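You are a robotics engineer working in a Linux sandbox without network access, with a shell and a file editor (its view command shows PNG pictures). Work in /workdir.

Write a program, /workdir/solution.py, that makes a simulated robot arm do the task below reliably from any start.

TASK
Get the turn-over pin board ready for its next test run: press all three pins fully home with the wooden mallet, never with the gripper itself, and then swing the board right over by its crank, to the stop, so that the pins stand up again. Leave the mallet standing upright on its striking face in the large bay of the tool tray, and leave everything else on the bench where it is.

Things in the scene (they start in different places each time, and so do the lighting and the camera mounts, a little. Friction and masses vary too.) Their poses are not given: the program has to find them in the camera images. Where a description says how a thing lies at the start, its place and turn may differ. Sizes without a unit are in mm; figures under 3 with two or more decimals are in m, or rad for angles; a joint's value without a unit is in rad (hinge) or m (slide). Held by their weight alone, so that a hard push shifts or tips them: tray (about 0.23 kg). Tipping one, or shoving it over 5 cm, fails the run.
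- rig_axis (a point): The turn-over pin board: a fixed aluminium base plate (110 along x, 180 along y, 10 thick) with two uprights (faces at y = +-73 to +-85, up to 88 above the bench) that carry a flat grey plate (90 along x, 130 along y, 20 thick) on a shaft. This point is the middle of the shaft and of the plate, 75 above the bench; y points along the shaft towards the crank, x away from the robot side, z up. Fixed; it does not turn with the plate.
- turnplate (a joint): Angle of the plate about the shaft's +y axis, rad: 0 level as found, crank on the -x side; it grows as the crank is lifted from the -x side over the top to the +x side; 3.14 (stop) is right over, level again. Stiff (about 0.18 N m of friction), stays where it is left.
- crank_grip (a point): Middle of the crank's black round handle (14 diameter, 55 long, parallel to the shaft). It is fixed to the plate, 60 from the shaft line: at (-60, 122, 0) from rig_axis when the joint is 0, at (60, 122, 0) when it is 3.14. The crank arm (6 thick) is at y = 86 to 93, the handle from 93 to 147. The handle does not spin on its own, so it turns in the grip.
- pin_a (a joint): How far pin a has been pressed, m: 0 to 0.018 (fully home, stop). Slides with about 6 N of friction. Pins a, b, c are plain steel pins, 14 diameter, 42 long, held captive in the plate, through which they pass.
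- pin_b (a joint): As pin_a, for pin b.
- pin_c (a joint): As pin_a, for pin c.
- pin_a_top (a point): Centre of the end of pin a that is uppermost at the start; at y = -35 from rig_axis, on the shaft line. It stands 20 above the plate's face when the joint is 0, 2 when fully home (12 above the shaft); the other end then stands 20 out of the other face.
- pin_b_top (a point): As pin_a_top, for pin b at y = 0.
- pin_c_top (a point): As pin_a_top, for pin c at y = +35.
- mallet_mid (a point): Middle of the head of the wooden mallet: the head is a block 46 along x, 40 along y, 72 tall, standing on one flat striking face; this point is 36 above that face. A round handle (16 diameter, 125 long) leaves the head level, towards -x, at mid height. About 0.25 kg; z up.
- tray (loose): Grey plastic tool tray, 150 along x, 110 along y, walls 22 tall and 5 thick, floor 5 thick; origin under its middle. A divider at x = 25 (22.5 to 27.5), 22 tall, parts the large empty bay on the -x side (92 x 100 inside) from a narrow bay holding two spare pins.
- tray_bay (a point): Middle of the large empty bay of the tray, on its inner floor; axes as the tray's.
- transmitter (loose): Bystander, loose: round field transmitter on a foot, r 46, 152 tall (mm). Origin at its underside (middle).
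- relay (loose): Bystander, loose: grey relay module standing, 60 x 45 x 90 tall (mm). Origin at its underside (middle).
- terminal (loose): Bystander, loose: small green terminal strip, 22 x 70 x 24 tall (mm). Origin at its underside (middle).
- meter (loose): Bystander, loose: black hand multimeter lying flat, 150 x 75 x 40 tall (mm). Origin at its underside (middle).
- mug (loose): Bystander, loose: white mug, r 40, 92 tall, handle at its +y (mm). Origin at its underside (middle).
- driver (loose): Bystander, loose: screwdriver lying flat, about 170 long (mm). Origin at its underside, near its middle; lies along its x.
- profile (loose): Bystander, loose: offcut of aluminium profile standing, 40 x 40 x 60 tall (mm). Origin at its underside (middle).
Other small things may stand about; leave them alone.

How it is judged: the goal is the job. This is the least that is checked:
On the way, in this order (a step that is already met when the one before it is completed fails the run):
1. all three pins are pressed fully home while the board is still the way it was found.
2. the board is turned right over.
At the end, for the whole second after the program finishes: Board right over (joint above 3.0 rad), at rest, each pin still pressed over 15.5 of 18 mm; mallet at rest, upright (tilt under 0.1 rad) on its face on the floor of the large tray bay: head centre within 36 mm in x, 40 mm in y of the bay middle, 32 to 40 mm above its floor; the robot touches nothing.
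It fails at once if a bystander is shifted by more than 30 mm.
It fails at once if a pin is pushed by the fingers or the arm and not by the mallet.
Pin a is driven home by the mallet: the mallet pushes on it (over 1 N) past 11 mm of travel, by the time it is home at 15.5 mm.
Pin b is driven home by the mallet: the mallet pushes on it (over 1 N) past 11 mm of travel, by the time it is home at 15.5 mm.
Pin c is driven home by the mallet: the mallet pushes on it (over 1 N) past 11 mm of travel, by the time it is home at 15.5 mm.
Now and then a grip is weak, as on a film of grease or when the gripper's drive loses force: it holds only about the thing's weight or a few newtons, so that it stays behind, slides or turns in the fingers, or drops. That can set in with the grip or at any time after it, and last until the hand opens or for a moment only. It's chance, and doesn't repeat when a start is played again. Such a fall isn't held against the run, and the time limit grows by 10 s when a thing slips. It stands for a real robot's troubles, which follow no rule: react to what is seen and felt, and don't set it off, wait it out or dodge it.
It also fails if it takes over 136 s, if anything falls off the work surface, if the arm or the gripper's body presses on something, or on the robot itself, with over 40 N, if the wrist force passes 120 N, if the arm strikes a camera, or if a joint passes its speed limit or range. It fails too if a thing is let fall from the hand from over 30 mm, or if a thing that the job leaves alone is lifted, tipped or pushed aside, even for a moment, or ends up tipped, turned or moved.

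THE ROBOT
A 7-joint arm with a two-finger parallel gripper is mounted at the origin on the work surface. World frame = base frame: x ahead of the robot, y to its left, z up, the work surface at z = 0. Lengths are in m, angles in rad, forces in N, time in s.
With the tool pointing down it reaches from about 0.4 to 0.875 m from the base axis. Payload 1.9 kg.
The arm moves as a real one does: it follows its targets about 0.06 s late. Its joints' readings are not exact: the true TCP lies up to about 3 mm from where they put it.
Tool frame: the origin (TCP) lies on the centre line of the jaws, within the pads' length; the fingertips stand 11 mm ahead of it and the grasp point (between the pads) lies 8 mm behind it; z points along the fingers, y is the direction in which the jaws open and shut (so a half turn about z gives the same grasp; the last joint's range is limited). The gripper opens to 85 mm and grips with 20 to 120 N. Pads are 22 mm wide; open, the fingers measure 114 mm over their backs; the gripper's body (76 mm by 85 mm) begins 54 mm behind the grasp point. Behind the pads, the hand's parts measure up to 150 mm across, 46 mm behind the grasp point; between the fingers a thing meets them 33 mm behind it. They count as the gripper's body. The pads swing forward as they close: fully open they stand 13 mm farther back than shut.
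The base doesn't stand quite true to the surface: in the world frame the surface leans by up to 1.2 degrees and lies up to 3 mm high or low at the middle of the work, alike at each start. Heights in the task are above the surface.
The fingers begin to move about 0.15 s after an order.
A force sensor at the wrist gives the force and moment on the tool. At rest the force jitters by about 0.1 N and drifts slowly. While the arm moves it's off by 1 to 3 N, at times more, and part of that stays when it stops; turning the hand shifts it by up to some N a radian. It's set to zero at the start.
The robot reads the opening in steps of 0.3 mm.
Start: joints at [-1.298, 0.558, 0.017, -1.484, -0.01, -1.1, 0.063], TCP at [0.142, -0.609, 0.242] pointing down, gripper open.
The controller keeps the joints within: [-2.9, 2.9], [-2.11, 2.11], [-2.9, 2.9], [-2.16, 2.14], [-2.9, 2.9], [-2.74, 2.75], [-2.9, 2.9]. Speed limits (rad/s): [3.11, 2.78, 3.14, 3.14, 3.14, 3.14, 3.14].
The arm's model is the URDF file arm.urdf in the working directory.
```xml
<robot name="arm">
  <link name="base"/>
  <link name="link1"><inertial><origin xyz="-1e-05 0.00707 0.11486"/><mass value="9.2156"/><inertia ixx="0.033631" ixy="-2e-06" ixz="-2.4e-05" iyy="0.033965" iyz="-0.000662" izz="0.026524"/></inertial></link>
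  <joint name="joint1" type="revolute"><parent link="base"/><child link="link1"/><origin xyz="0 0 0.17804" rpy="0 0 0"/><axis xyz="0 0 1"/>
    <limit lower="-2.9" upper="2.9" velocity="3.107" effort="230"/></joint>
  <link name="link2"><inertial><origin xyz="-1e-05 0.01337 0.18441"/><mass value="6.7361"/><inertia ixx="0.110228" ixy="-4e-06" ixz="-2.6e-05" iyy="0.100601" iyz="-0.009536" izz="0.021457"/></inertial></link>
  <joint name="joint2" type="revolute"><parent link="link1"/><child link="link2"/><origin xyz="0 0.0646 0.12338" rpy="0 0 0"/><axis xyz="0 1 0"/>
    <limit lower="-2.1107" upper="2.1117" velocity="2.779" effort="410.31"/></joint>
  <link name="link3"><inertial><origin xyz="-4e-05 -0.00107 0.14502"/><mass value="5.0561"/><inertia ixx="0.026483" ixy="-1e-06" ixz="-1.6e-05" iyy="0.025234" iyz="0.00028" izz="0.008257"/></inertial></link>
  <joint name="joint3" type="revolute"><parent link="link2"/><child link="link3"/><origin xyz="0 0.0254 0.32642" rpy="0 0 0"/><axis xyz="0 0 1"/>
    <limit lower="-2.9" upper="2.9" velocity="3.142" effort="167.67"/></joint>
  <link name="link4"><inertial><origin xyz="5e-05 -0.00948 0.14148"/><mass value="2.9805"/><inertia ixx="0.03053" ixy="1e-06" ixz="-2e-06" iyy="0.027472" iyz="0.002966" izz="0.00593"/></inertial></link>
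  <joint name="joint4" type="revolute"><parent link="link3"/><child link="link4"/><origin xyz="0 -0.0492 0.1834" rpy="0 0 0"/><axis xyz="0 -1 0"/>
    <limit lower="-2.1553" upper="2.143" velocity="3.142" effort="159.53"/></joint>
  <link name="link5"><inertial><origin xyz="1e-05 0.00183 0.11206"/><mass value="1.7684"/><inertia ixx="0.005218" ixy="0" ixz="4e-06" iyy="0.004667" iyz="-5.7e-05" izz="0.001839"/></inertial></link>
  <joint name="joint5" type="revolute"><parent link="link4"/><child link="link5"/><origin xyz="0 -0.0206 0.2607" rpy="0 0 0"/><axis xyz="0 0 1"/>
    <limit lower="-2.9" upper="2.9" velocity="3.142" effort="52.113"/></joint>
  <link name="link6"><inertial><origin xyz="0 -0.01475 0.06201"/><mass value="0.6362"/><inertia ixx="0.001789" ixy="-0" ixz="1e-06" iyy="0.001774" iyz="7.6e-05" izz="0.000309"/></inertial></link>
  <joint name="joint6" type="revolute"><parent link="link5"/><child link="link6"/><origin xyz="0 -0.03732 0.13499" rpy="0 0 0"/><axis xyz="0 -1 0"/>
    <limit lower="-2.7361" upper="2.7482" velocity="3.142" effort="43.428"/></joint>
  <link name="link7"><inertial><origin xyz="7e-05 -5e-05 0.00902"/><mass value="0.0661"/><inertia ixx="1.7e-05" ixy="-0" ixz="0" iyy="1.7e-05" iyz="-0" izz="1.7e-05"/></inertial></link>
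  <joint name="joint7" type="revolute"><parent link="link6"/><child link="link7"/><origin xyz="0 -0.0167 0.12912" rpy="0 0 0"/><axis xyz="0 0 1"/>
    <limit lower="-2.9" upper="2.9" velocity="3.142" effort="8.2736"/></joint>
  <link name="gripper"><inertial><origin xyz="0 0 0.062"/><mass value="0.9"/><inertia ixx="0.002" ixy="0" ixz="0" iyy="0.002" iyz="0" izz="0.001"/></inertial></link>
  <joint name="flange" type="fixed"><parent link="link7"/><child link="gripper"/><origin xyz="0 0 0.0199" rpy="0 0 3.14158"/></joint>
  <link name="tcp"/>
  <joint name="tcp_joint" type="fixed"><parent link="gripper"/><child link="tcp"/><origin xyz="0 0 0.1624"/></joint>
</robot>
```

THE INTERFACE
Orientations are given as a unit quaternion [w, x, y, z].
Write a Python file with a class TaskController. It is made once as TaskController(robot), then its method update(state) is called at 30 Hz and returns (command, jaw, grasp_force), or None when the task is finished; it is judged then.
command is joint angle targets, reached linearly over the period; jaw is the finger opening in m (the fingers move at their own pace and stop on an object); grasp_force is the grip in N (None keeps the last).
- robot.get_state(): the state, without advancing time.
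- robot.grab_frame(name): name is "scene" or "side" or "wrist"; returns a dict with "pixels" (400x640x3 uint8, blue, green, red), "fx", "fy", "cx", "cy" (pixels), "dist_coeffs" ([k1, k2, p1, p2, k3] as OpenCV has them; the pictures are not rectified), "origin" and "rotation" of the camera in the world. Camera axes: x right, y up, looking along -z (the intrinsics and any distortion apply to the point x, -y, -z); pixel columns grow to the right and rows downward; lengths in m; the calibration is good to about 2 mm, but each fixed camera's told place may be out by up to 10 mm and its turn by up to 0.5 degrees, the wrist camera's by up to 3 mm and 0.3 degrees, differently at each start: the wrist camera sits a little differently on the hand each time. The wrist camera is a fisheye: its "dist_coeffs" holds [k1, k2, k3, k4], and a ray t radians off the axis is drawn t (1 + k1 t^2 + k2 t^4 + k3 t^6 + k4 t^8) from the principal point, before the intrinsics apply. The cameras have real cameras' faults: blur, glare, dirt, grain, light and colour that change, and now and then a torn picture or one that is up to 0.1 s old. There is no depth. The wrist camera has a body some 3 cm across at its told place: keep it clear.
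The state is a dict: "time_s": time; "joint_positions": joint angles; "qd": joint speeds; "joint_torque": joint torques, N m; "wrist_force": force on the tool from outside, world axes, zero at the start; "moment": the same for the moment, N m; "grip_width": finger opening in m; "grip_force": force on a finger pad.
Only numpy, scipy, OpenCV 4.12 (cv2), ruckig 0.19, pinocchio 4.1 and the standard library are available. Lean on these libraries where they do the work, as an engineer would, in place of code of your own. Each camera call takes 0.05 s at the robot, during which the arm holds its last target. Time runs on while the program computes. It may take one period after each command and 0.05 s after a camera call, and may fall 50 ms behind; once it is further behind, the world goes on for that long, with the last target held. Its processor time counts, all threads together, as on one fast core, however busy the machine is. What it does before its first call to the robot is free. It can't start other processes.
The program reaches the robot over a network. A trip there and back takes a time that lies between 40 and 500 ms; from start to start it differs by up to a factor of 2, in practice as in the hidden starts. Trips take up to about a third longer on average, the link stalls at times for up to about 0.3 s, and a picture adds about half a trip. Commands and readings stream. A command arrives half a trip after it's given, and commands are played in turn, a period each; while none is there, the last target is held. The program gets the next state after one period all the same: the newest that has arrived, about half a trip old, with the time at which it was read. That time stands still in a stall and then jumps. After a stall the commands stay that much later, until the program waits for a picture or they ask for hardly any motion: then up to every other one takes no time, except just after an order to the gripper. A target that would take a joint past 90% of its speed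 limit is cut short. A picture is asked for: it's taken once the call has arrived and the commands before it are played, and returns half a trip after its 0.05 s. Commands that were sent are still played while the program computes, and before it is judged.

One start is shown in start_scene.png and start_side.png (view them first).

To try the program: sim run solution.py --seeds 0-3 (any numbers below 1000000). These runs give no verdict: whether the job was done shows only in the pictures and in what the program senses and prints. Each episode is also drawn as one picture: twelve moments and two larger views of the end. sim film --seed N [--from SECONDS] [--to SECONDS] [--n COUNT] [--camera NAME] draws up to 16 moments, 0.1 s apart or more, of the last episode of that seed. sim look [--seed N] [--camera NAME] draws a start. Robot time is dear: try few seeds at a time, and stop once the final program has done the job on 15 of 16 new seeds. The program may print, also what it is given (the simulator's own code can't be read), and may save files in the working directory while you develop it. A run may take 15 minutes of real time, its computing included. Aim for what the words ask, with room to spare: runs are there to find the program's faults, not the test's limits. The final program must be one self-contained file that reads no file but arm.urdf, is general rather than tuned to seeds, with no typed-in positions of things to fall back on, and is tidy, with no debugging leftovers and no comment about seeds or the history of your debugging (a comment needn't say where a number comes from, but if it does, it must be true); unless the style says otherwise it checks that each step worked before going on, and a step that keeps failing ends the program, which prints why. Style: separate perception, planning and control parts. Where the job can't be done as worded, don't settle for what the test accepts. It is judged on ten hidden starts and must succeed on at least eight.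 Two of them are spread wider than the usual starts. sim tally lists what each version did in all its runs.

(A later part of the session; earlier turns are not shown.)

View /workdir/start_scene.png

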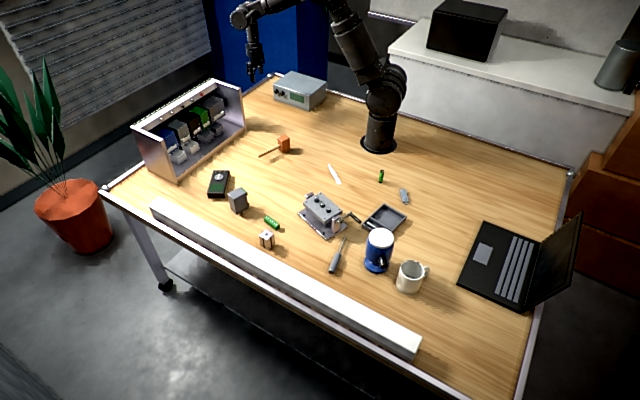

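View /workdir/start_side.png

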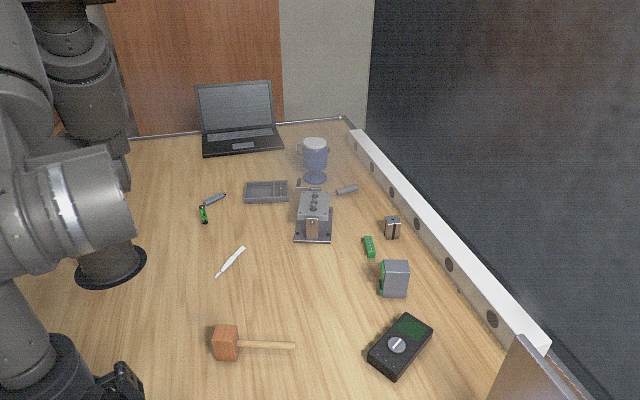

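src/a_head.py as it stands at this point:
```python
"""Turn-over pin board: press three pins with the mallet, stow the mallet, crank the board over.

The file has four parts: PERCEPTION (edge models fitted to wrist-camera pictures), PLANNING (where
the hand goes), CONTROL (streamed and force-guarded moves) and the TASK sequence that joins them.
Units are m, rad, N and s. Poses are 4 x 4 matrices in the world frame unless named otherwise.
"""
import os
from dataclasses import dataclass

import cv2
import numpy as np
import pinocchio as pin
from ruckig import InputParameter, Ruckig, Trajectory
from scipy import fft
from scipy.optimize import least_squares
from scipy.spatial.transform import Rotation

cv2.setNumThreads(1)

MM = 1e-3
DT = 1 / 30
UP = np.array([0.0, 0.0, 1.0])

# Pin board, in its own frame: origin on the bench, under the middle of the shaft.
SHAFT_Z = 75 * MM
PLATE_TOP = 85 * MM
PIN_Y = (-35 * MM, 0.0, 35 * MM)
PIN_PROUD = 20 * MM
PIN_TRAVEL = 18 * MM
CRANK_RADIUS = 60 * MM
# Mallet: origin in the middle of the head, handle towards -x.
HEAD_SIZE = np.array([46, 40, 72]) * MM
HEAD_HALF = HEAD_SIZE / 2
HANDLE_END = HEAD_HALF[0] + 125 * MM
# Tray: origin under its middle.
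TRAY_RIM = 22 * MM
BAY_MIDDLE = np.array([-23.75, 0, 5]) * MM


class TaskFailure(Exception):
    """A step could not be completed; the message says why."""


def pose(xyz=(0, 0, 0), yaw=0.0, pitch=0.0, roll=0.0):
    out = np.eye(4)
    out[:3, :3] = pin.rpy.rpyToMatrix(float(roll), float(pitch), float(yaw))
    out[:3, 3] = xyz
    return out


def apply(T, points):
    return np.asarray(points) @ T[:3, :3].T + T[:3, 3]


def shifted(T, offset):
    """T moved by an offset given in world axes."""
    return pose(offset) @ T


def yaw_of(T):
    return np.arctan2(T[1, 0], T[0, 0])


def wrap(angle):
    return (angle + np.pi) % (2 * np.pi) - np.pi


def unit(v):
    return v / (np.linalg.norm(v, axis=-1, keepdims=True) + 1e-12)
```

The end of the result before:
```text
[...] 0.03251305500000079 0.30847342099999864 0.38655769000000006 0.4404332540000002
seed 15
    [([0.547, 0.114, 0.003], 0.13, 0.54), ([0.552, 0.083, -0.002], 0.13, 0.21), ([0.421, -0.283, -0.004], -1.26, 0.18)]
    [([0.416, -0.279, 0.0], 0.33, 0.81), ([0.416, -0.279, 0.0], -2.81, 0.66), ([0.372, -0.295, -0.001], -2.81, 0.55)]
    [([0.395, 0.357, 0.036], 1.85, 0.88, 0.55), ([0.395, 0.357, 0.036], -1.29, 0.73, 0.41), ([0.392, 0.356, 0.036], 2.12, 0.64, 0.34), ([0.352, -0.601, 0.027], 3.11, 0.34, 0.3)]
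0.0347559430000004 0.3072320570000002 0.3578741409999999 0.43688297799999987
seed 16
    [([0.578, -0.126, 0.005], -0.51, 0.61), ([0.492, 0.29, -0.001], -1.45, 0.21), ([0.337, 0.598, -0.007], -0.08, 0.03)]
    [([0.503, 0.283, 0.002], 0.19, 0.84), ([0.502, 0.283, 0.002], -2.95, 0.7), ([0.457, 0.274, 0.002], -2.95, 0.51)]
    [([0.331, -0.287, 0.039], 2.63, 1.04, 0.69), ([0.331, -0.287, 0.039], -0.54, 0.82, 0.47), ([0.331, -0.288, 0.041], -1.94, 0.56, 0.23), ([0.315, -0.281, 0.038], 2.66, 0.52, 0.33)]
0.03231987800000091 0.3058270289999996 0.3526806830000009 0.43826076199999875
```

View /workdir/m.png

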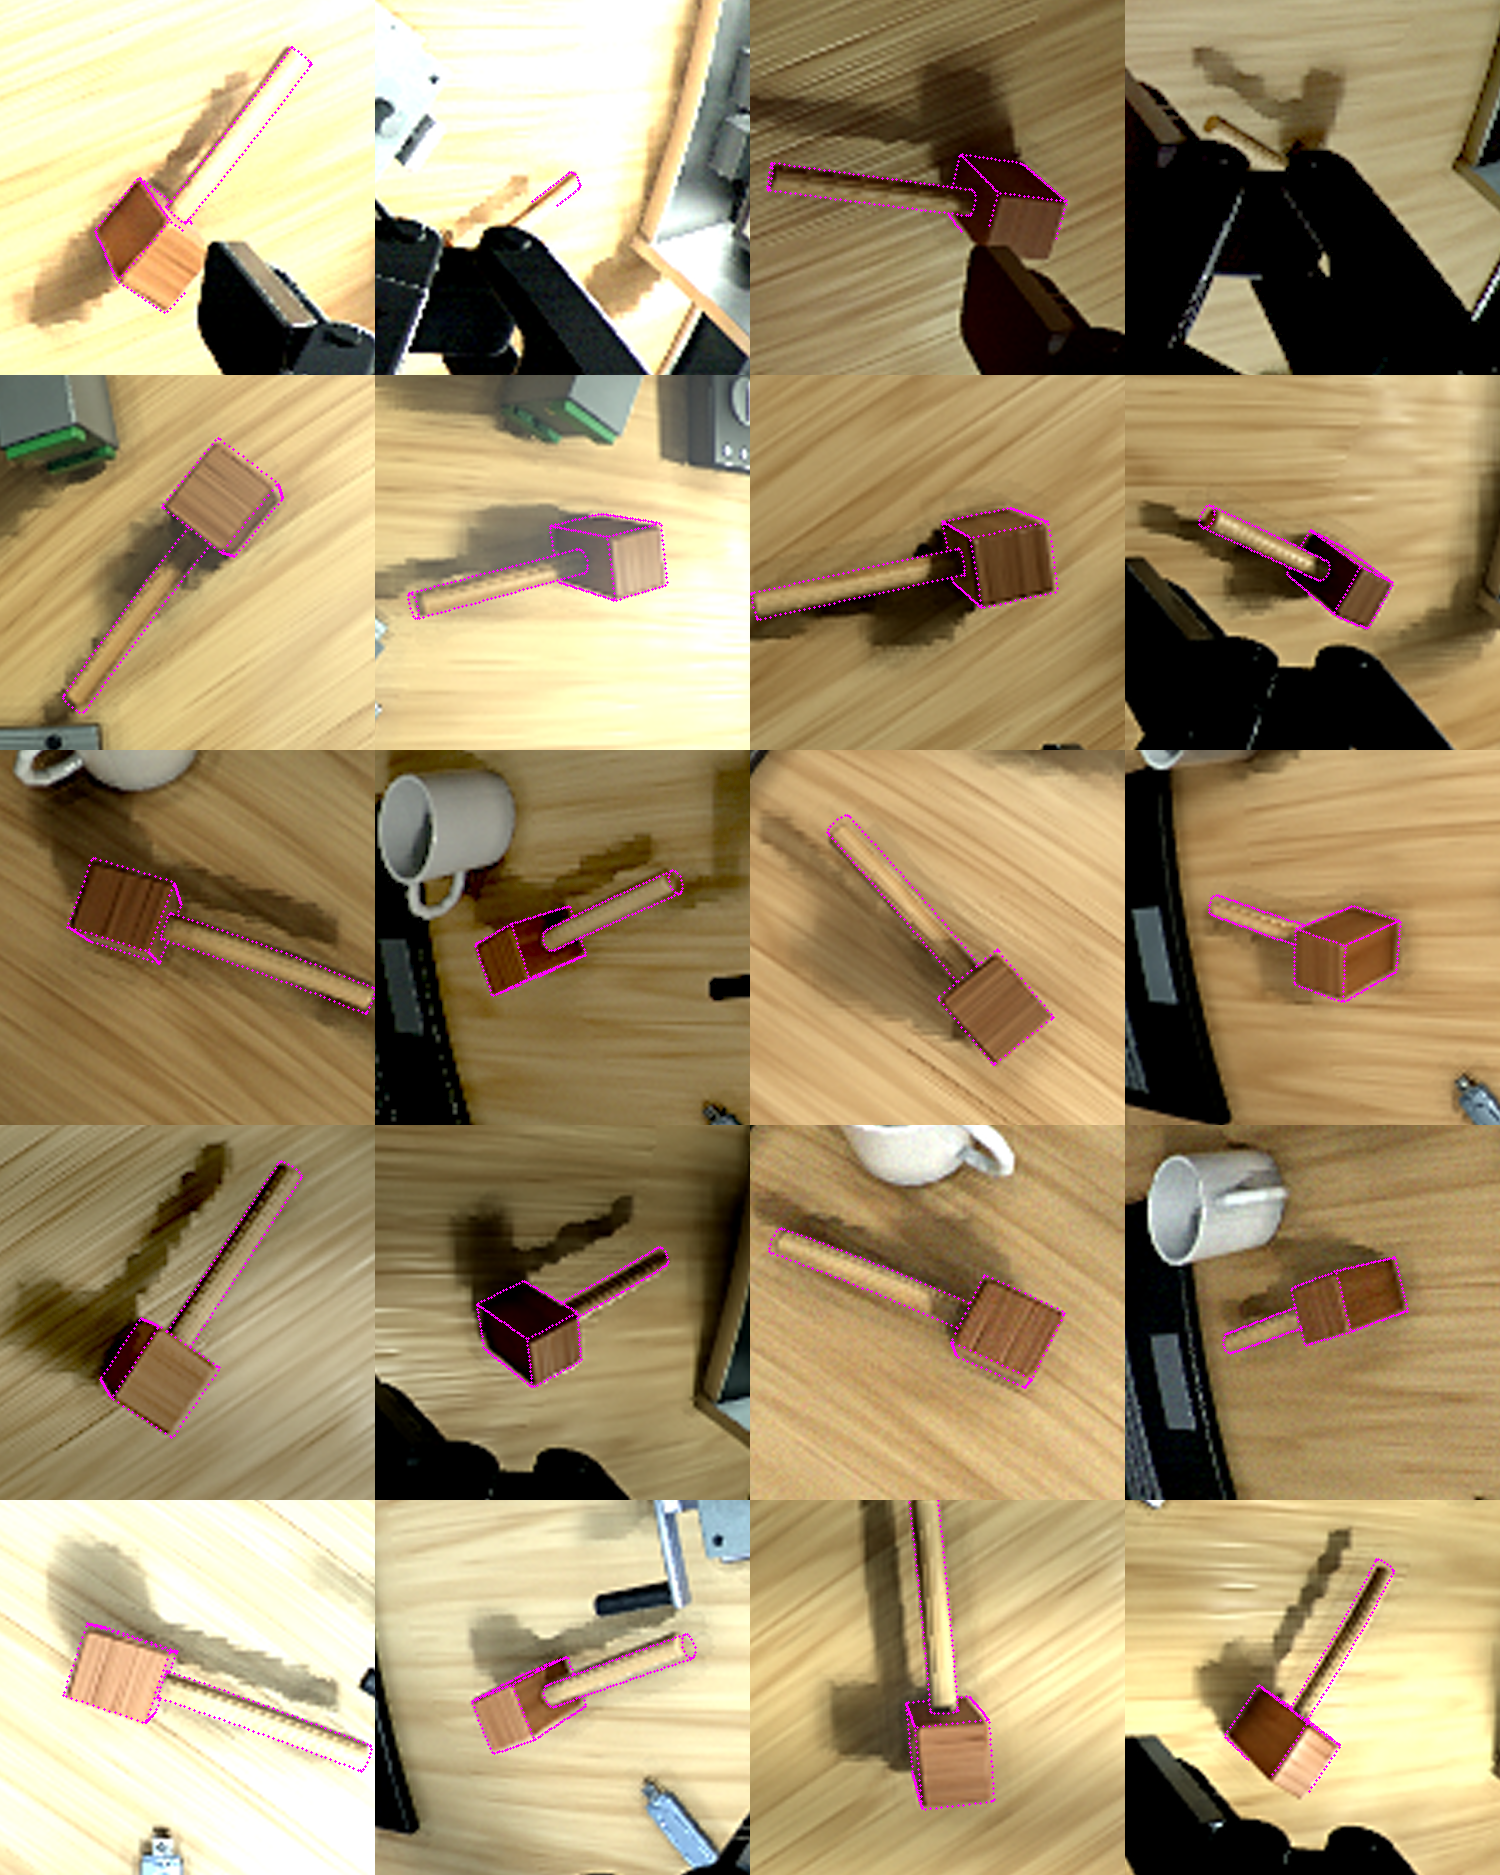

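```bash
cd /workdir; cat > src/e_control.py <<'E'
# ======================================================================================
# CONTROL
# ======================================================================================

class Arm:
    """Streams joint targets. Each move is a generator that yields once per control period."""

    JOINT_SPEED = (1.3, 1.1, 1.3, 1.3, 1.5, 1.5, 2.2)
    JOINT_ACCEL = (2.5, 2.0, 2.5, 2.5, 4.0, 4.0, 6.0)

    def __init__(self, robot, kinematics):
        self.robot, self.kinematics = robot, kinematics
        self.state = self.q = None
        self.jaw, self.grip = JAW_OPEN, 40.0
        self.stale = 0
        self.forces = deque(maxlen=6)
        self.force_zero = np.zeros(3)

    def observe(self, state):
        if self.state is None:
            self.q = np.array(state["joint_positions"])
        fresh = self.state is None or state["time_s"] > self.state["time_s"]
        self.stale = 0 if fresh else self.stale + 1
        self.state = state
        if fresh:
            self.forces.append(np.array(state["wrist_force"]))

    @property
    def target(self):
        return self.kinematics.forward(self.q)

    @property
    def actual(self):
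        return self.kinematics.forward(self.state["joint_positions"])

    @property
    def width(self):
        return self.state["grip_width"]

    @property
    def force(self):
        """Outside force on the tool since the last tare."""
        return np.mean(list(self.forces)[-2:], axis=0) - self.force_zero

    def tare(self):
        self.force_zero = np.mean(self.forces, axis=0)

    def wait(self, seconds):
        for _ in range(round(seconds / DT)):
            yield

    def settle(self, timeout=2.0):
        """Wait until the readings show the arm at rest on its target."""
        still = 0
        for _ in range(round(timeout / DT)):
            near = np.abs(self.state["joint_positions"] - self.q).max() < 0.008
            still = still + (not self.stale) if near and np.abs(self.state["qd"]).max() < 0.015 else 0
            if still >= 4:
                return
            yield

    def set_jaw(self, jaw, grip=None, timeout=3.0):
        """Order an opening and wait until the fingers have got there or stopped on something."""
        start, widths = self.width, deque(maxlen=5)
        self.jaw, self.grip = jaw, grip or self.grip
        for _ in range(round(timeout / DT)):
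            yield
            if not self.stale:
                widths.append(self.width)
            begun = abs(self.width - start) > 1 * MM or abs(self.width - jaw) < 2 * MM
            if begun and len(widths) == widths.maxlen and np.ptp(widths) < 0.4 * MM:
                return

    @staticmethod
    def _profile(start, goal, speed, accel):
        """Jerk-limited rest-to-rest samples along the straight line from start to goal."""
        request, trajectory = InputParameter(len(start)), Trajectory(len(start))
        request.current_position, request.target_position = list(start), list(goal)
        request.max_velocity, request.max_acceleration = list(speed), list(accel)
        request.max_jerk = [8 * a for a in accel]
        request.synchronization = Synchronization.Phase
        Ruckig(len(start)).calculate(request, trajectory)
        times = np.arange(1, np.ceil(trajectory.duration / DT) + 1) * DT
        return [np.array(trajectory.at_time(min(t, trajectory.duration))[0]) for t in times]

    def travel(self, T, pace=1.0, stop=None):
        """Joint-space move through free space. Returns True if stop() cut it short."""
        goal = self.kinematics.solve(T)
        if goal is None:
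            raise TaskFailure(f"the tool cannot reach {np.round(T[:3, 3], 3)}")
        for self.q in self._profile(self.q, goal, np.multiply(self.JOINT_SPEED, pace),
                                    np.multiply(self.JOINT_ACCEL, pace)):
            yield
        return False

    def follow(self, path, length, speed, stop=None):
        """Track path(u) for u from 0 to 1. Returns True if stop() cut it short.

        A guarded move does not advance while the readings are stalled.
        """
        length = max(length, 0.1 * MM)
        for s, in self._profile([0.0], [length], [speed], [0.7]):
            while stop and self.stale > 1:
                yield
            if stop and stop():
                return True
            self.q = self.kinematics.track(path(s / length), self.q)
            yield
        return False

    def line(self, T, speed=0.2, stop=None):
        start = self.target
        turn = pin.log3(T[:3, :3] @ start[:3, :3].T)
        step = T[:3, 3] - start[:3, 3]

        def path(u):
            out = shifted(start, u * step)
            out[:3, :3] = pin.exp3(u * turn) @ start[:3, :3]
            return out

        return (yield from self.follow(path, np.hypot(np.linalg.norm(step), 0.2 * np.linalg.norm(turn)), speed, stop))

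    def rise_to(self, height, speed=0.25, stop=None):
        return (yield from self.line(shifted(self.target, (height - self.target[2, 3]) * UP), speed, stop))

    def look(self):
        """A wrist picture taken with the arm at rest."""
        yield from self.wait(0.3)
        return View(self.robot.grab_frame("wrist"))


E
cat > src/d_plan.py <<'E'
# ======================================================================================
# PLANNING
# ======================================================================================

JAW_OPEN = 85 * MM
CAMERA_OFFSET = np.array([68, -10, -131]) * MM


class Kinematics:
    LIMITS = np.array([2.9, 2.11, 2.9, 2.14, 2.9, 2.74, 2.9]) - 0.05

    def __init__(self):
        self.model = pin.buildModelFromUrdf("arm.urdf")
        self.data = self.model.createData()
        self.tcp = self.model.getFrameId("tcp")

    def forward(self, q):
        pin.framesForwardKinematics(self.model, self.data, np.asarray(q))
        return self.data.oMf[self.tcp].homogeneous.copy()

    def _converge(self, T, q):
        """Damped Newton steps towards T; the spare freedom keeps the upper arm untwisted."""
        q = np.array(q, float)
        for _ in range(40):
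            now = self.forward(q)
            error = np.r_[T[:3, 3] - now[:3, 3], pin.log3(T[:3, :3] @ now[:3, :3].T), -q[2]]
            if np.abs(error).max() < 1e-5:
                return q if (np.abs(q) < self.LIMITS).all() else None
            J = pin.computeFrameJacobian(self.model, self.data, q, self.tcp, pin.LOCAL_WORLD_ALIGNED)
            J = np.vstack([J, np.eye(7)[2]])
            step = np.linalg.solve(J.T @ J + 1e-5 * np.eye(7), J.T @ error)
            q += step * min(1, 0.4 / np.abs(step).max())
        return None

    def solve(self, T):
        """Elbow-up joint angles for a tool pose, or None if there are none within the limits."""
        bearing = np.arctan2(T[1, 3], T[0, 3])
        return self._converge(T, [bearing, 0.5, 0, -1.6, 0, -1.0, wrap(bearing - yaw_of(T))])

    def track(self, T, q):
        """Joint angles for a pose close to that of q."""
        found = self._converge(T, q)
        if found is None or np.abs(found - q).max() > 2.4 * DT:
            raise TaskFailure(f"the path leaves the arm's range at {np.round(T[:3, 3], 3)}")
        return found


def hand_down(xyz, yaw):
    """Tool pose pointing straight down, with the camera's side towards yaw."""
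    return pose(xyz, yaw, roll=np.pi)


def viewpoint(xy, yaw, height):
    """Tool pose at a height that puts the camera straight above xy."""
    T = hand_down((*xy, height), yaw)
    return shifted(T, -(T[:3, :3] @ CAMERA_OFFSET) * [1, 1, 0])


E
sed -i 's/^import os/from collections import deque/; s/InputParameter, Ruckig, Trajectory/InputParameter, Ruckig, Synchronization, Trajectory/' src/a_head.py
cat > src/f_task.py <<'E'
class TaskController:
    def __init__(self, robot):
        self.kin = Kinematics()
        self.arm = Arm(robot, self.kin)
        self.steps = self.run()

    def update(self, state):
        self.arm.observe(state)
        try:
            next(self.steps)
        except StopIteration:
            return None
        return self.arm.q, self.arm.jaw, self.arm.grip

    def say(self, *a):
        print(f"{self.arm.state['time_s']:.1f}", *a)

    def run(self):
        arm = self.arm
        yield from arm.line(shifted(arm.target, (0, 0.04, 0.09)), 0.3)
        views = []
        for a in (-.66, 0, .66):
            yield from arm.travel(hand_down((.49*np.cos(a), .49*np.sin(a), .32), a))
            views.append((yield from arm.look()))
        rig, _ = find_rig(views); tray, _ = find_tray(views, rig); mallet, _ = find_mallet(views)
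        self.say('found')
        ry = yaw_of(rig)
        yield from arm.travel(viewpoint(apply(rig, (0, .02, 0))[:2], ry + np.pi/2, .2))
        v = yield from arm.look()
        rig = fit_pose(RIG, rig, [v], ON_BENCH); self.say(rig[:3,3], yaw_of(rig), edge_score(RIG, rig, [v]))
        ry = yaw_of(rig)
        grasp = hand_down((-.008, 0, .008), np.pi)
        yield from arm.travel(shifted(mallet @ grasp, .16*UP))
        v = yield from arm.look()
        mallet = fit_pose(MALLET, mallet, [v], ON_BENCH); self.say(mallet[:3,3], yaw_of(mallet), edge_score(MALLET, mallet, [v]))
        arm.jaw = .064
        yield from arm.line(mallet @ grasp, .15)
        yield from arm.settle(); arm.tare()
        yield from arm.set_jaw(0.0, 60); self.say('grip', arm.width, arm.force)
        yield from arm.line(shifted(arm.target, .012*UP), .05)
        yield from arm.settle(); self.say('lift', arm.width, arm.force)
        yield from arm.look()
        yield from arm.rise_to(.215)
        for i, y in enumerate(PIN_Y[::-1]):
            at = lambda z: rig @ pose((0, y + .005, z + .036), np.pi/2) @ grasp
            if i == 0:
                yield from arm.travel(at(.17), .7)
                yield from arm.look()
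            yield from arm.line(at(.115))
            yield from arm.settle(); arm.tare(); self.say('press')
            yield from arm.line(at(.092), .015, lambda: arm.force[2] > 18)
            yield from arm.line(at(.080), .003, lambda: arm.force[2] > 16)
            self.say('stop', arm.force)
            yield from arm.line(at(.115), .1)
        yield from arm.rise_to(.215)
        bay = apply(tray, BAY_MIDDLE); b = np.arctan2(bay[1], bay[0])
        at = lambda z: pose(bay + (z + .036)*UP, b - .5*np.sign(b)) @ grasp
        yield from arm.travel(at(.165), .7)
        yield from arm.line(at(.012))
        yield from arm.settle(); arm.tare()
        yield from arm.line(at(-.010), .006, lambda: arm.force[2] > 3); self.say('down', arm.force)
        yield from arm.set_jaw(.062)
        yield from arm.rise_to(.22); arm.jaw = JAW_OPEN
        yield from arm.look()
        grip = lambda t, dz=0: rig @ hand_down((-.06*np.cos(t), .124, .075 + .06*np.sin(t) - .006 + dz), -np.pi/2)
        yield from arm.travel(grip(0, .14))
        v = yield from arm.look()
        r2 = fit_pose(RIG_DOWN, rig, [v], ON_BENCH); self.say(r2[:3,3], yaw_of(r2), edge_score(RIG_DOWN, r2, [v]))
        rig = pose((rig[:3,3] + r2[:3,3])/2, (ry + yaw_of(r2))/2)
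        arm.jaw = .04
        yield from arm.line(grip(0), .15)
        yield from arm.settle(); arm.tare()
        yield from arm.set_jaw(0, 20); self.say('crank', arm.width, arm.force)
        hit = yield from arm.follow(lambda u: grip(u*np.pi), .188, .04, lambda: np.linalg.norm(arm.force) > 60)
        self.say('arc', hit, arm.force)
        yield from arm.settle()
        yield from arm.look()
        if not hit:
            yield from arm.line(grip(np.pi, -.012), .005, lambda: arm.force[2] > 20)
        self.say('end', arm.force)
        yield from arm.set_jaw(.04)
        yield from arm.rise_to(.21); arm.jaw = JAW_OPEN
        yield from arm.wait(.5)
        yield from arm.look()

RIG_DOWN = rig_shape(0, 2*MM)
E
cat > recorder.py <<'E'


import pickle as _pk, os as _os, time as _time
_Base = TaskController
class _Rob:
    def __init__(s, r, o): s.r, s.o = r, o
    def get_state(s): return s.r.get_state()
    def grab_frame(s, n):
        f = s.r.grab_frame(n); g = dict(f); g['t'] = s.r.get_state()['time_s']; g['q'] = s.o.arm.q.copy(); g['jaw']=s.o.arm.jaw; s.o._fr.append(g); return f
class TaskController(_Base):
    def __init__(s, robot):
        s._fr, s._log = [], []
        np.set_printoptions(precision=4, suppress=True, linewidth=200, legacy='1.25')
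        super().__init__(_Rob(robot, s)); s._name = 'data/r_%d.pkl' % int(_time.time()*1000 % 1e9)
    def _save(s):
        _pk.dump((s._fr, s._log), open(s._name, 'wb'))
    def update(s, st):
        try: out = super().update(st)
        except Exception:
            s._save(); print('REC', s._name); raise
        s._log.append((st, s.arm.q.copy(), s.arm.jaw, s.arm.force_zero.copy()))
        if len(s._log) == 1: print('REC', s._name)
        if out is None or np.linalg.norm(st['wrist_force']) > 70 and len(s._log) % 5 == 0: s._save()
        return out
E
cat > go.sh <<'E'
#!/bin/bash
cd /workdir; cat src/[a-f]*.py > solution.py; cat solution.py $EXTRA recorder.py > run.py
sim run run.py --seeds $1 > last.txt 2>&1; cat last.txt
awk '/^seed [0-9]+:/{s=$2; sub(":","",s)} /REC/{print "mv " $2 " data/run" s ".pkl 2>/dev/null"}' last.txt | sh
E
chmod +x go.sh; ./go.sh 3
```

```text
seed 3: ran (77.77 s, 1.34 s of it while the program computed)
  peaks (forces smoothed over 0.04 s; joint_speed as a share of its limit): {'wrist_N': 39.64, 'joint_speed': 0.68}
  printed:
    REC data/r_215322453.pkl
        [([0.502, -0.047, 0.002], -0.13, 0.66), ([0.499, 0.301, 0.001], -1.53, 0.18), ([0.393, 0.588, 0.007], -1.51, 0.1)]
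        [([0.515, 0.291, 0.002], 0.01, 0.85), ([0.515, 0.291, 0.002], -3.13, 0.68), ([0.468, 0.29, 0.002], -3.13, 0.56)]
        [([0.316, -0.368, 0.035], -1.96, 0.88, 0.59), ([0.316, -0.367, 0.035], 1.14, 0.69, 0.4), ([0.324, -0.35, 0.035], -1.89, 0.58, 0.37), ([0.32, -0.368, 0.038], 1.48, 0.47, 0.2)]
    6.3 found
    9.7 [ 0.5013 -0.0477  0.0004] -0.1305405019899654 0.7799501301484828
    11.8 [ 0.3157 -0.3694  0.0293] -1.9871044389407317 0.6243651669187521
    15.1 grip 0.039295 [ 0.0599 -0.0682 -2.2723]
    16.1 lift 0.039566 [ 0.0827 -0.167  -2.3159]
    23.1 press
    28.8 stop [-0.9997 -0.2903  5.6185]
    30.5 press
    36.2 stop [0.6724 0.0959 5.7001]
    38.0 press
    43.7 stop [-0.5775 -0.0214  5.5641]
    53.7 down [-0.1384  0.1973  0.0498]
    59.5 [ 0.5035 -0.0488  0.0005] -0.1288024333855255 0.7989878019974761
    62.6 crank 0.013279 [ 1.4153 -2.1359  3.315 ]
    67.6 arc False [ 3.0633 -0.3224 10.6432]
    72.9 end [ -0.8831 -12.4034   9.582 ]
seed 3 drawn, picture: /workdir/pics/film_12_3.png
1 run
```

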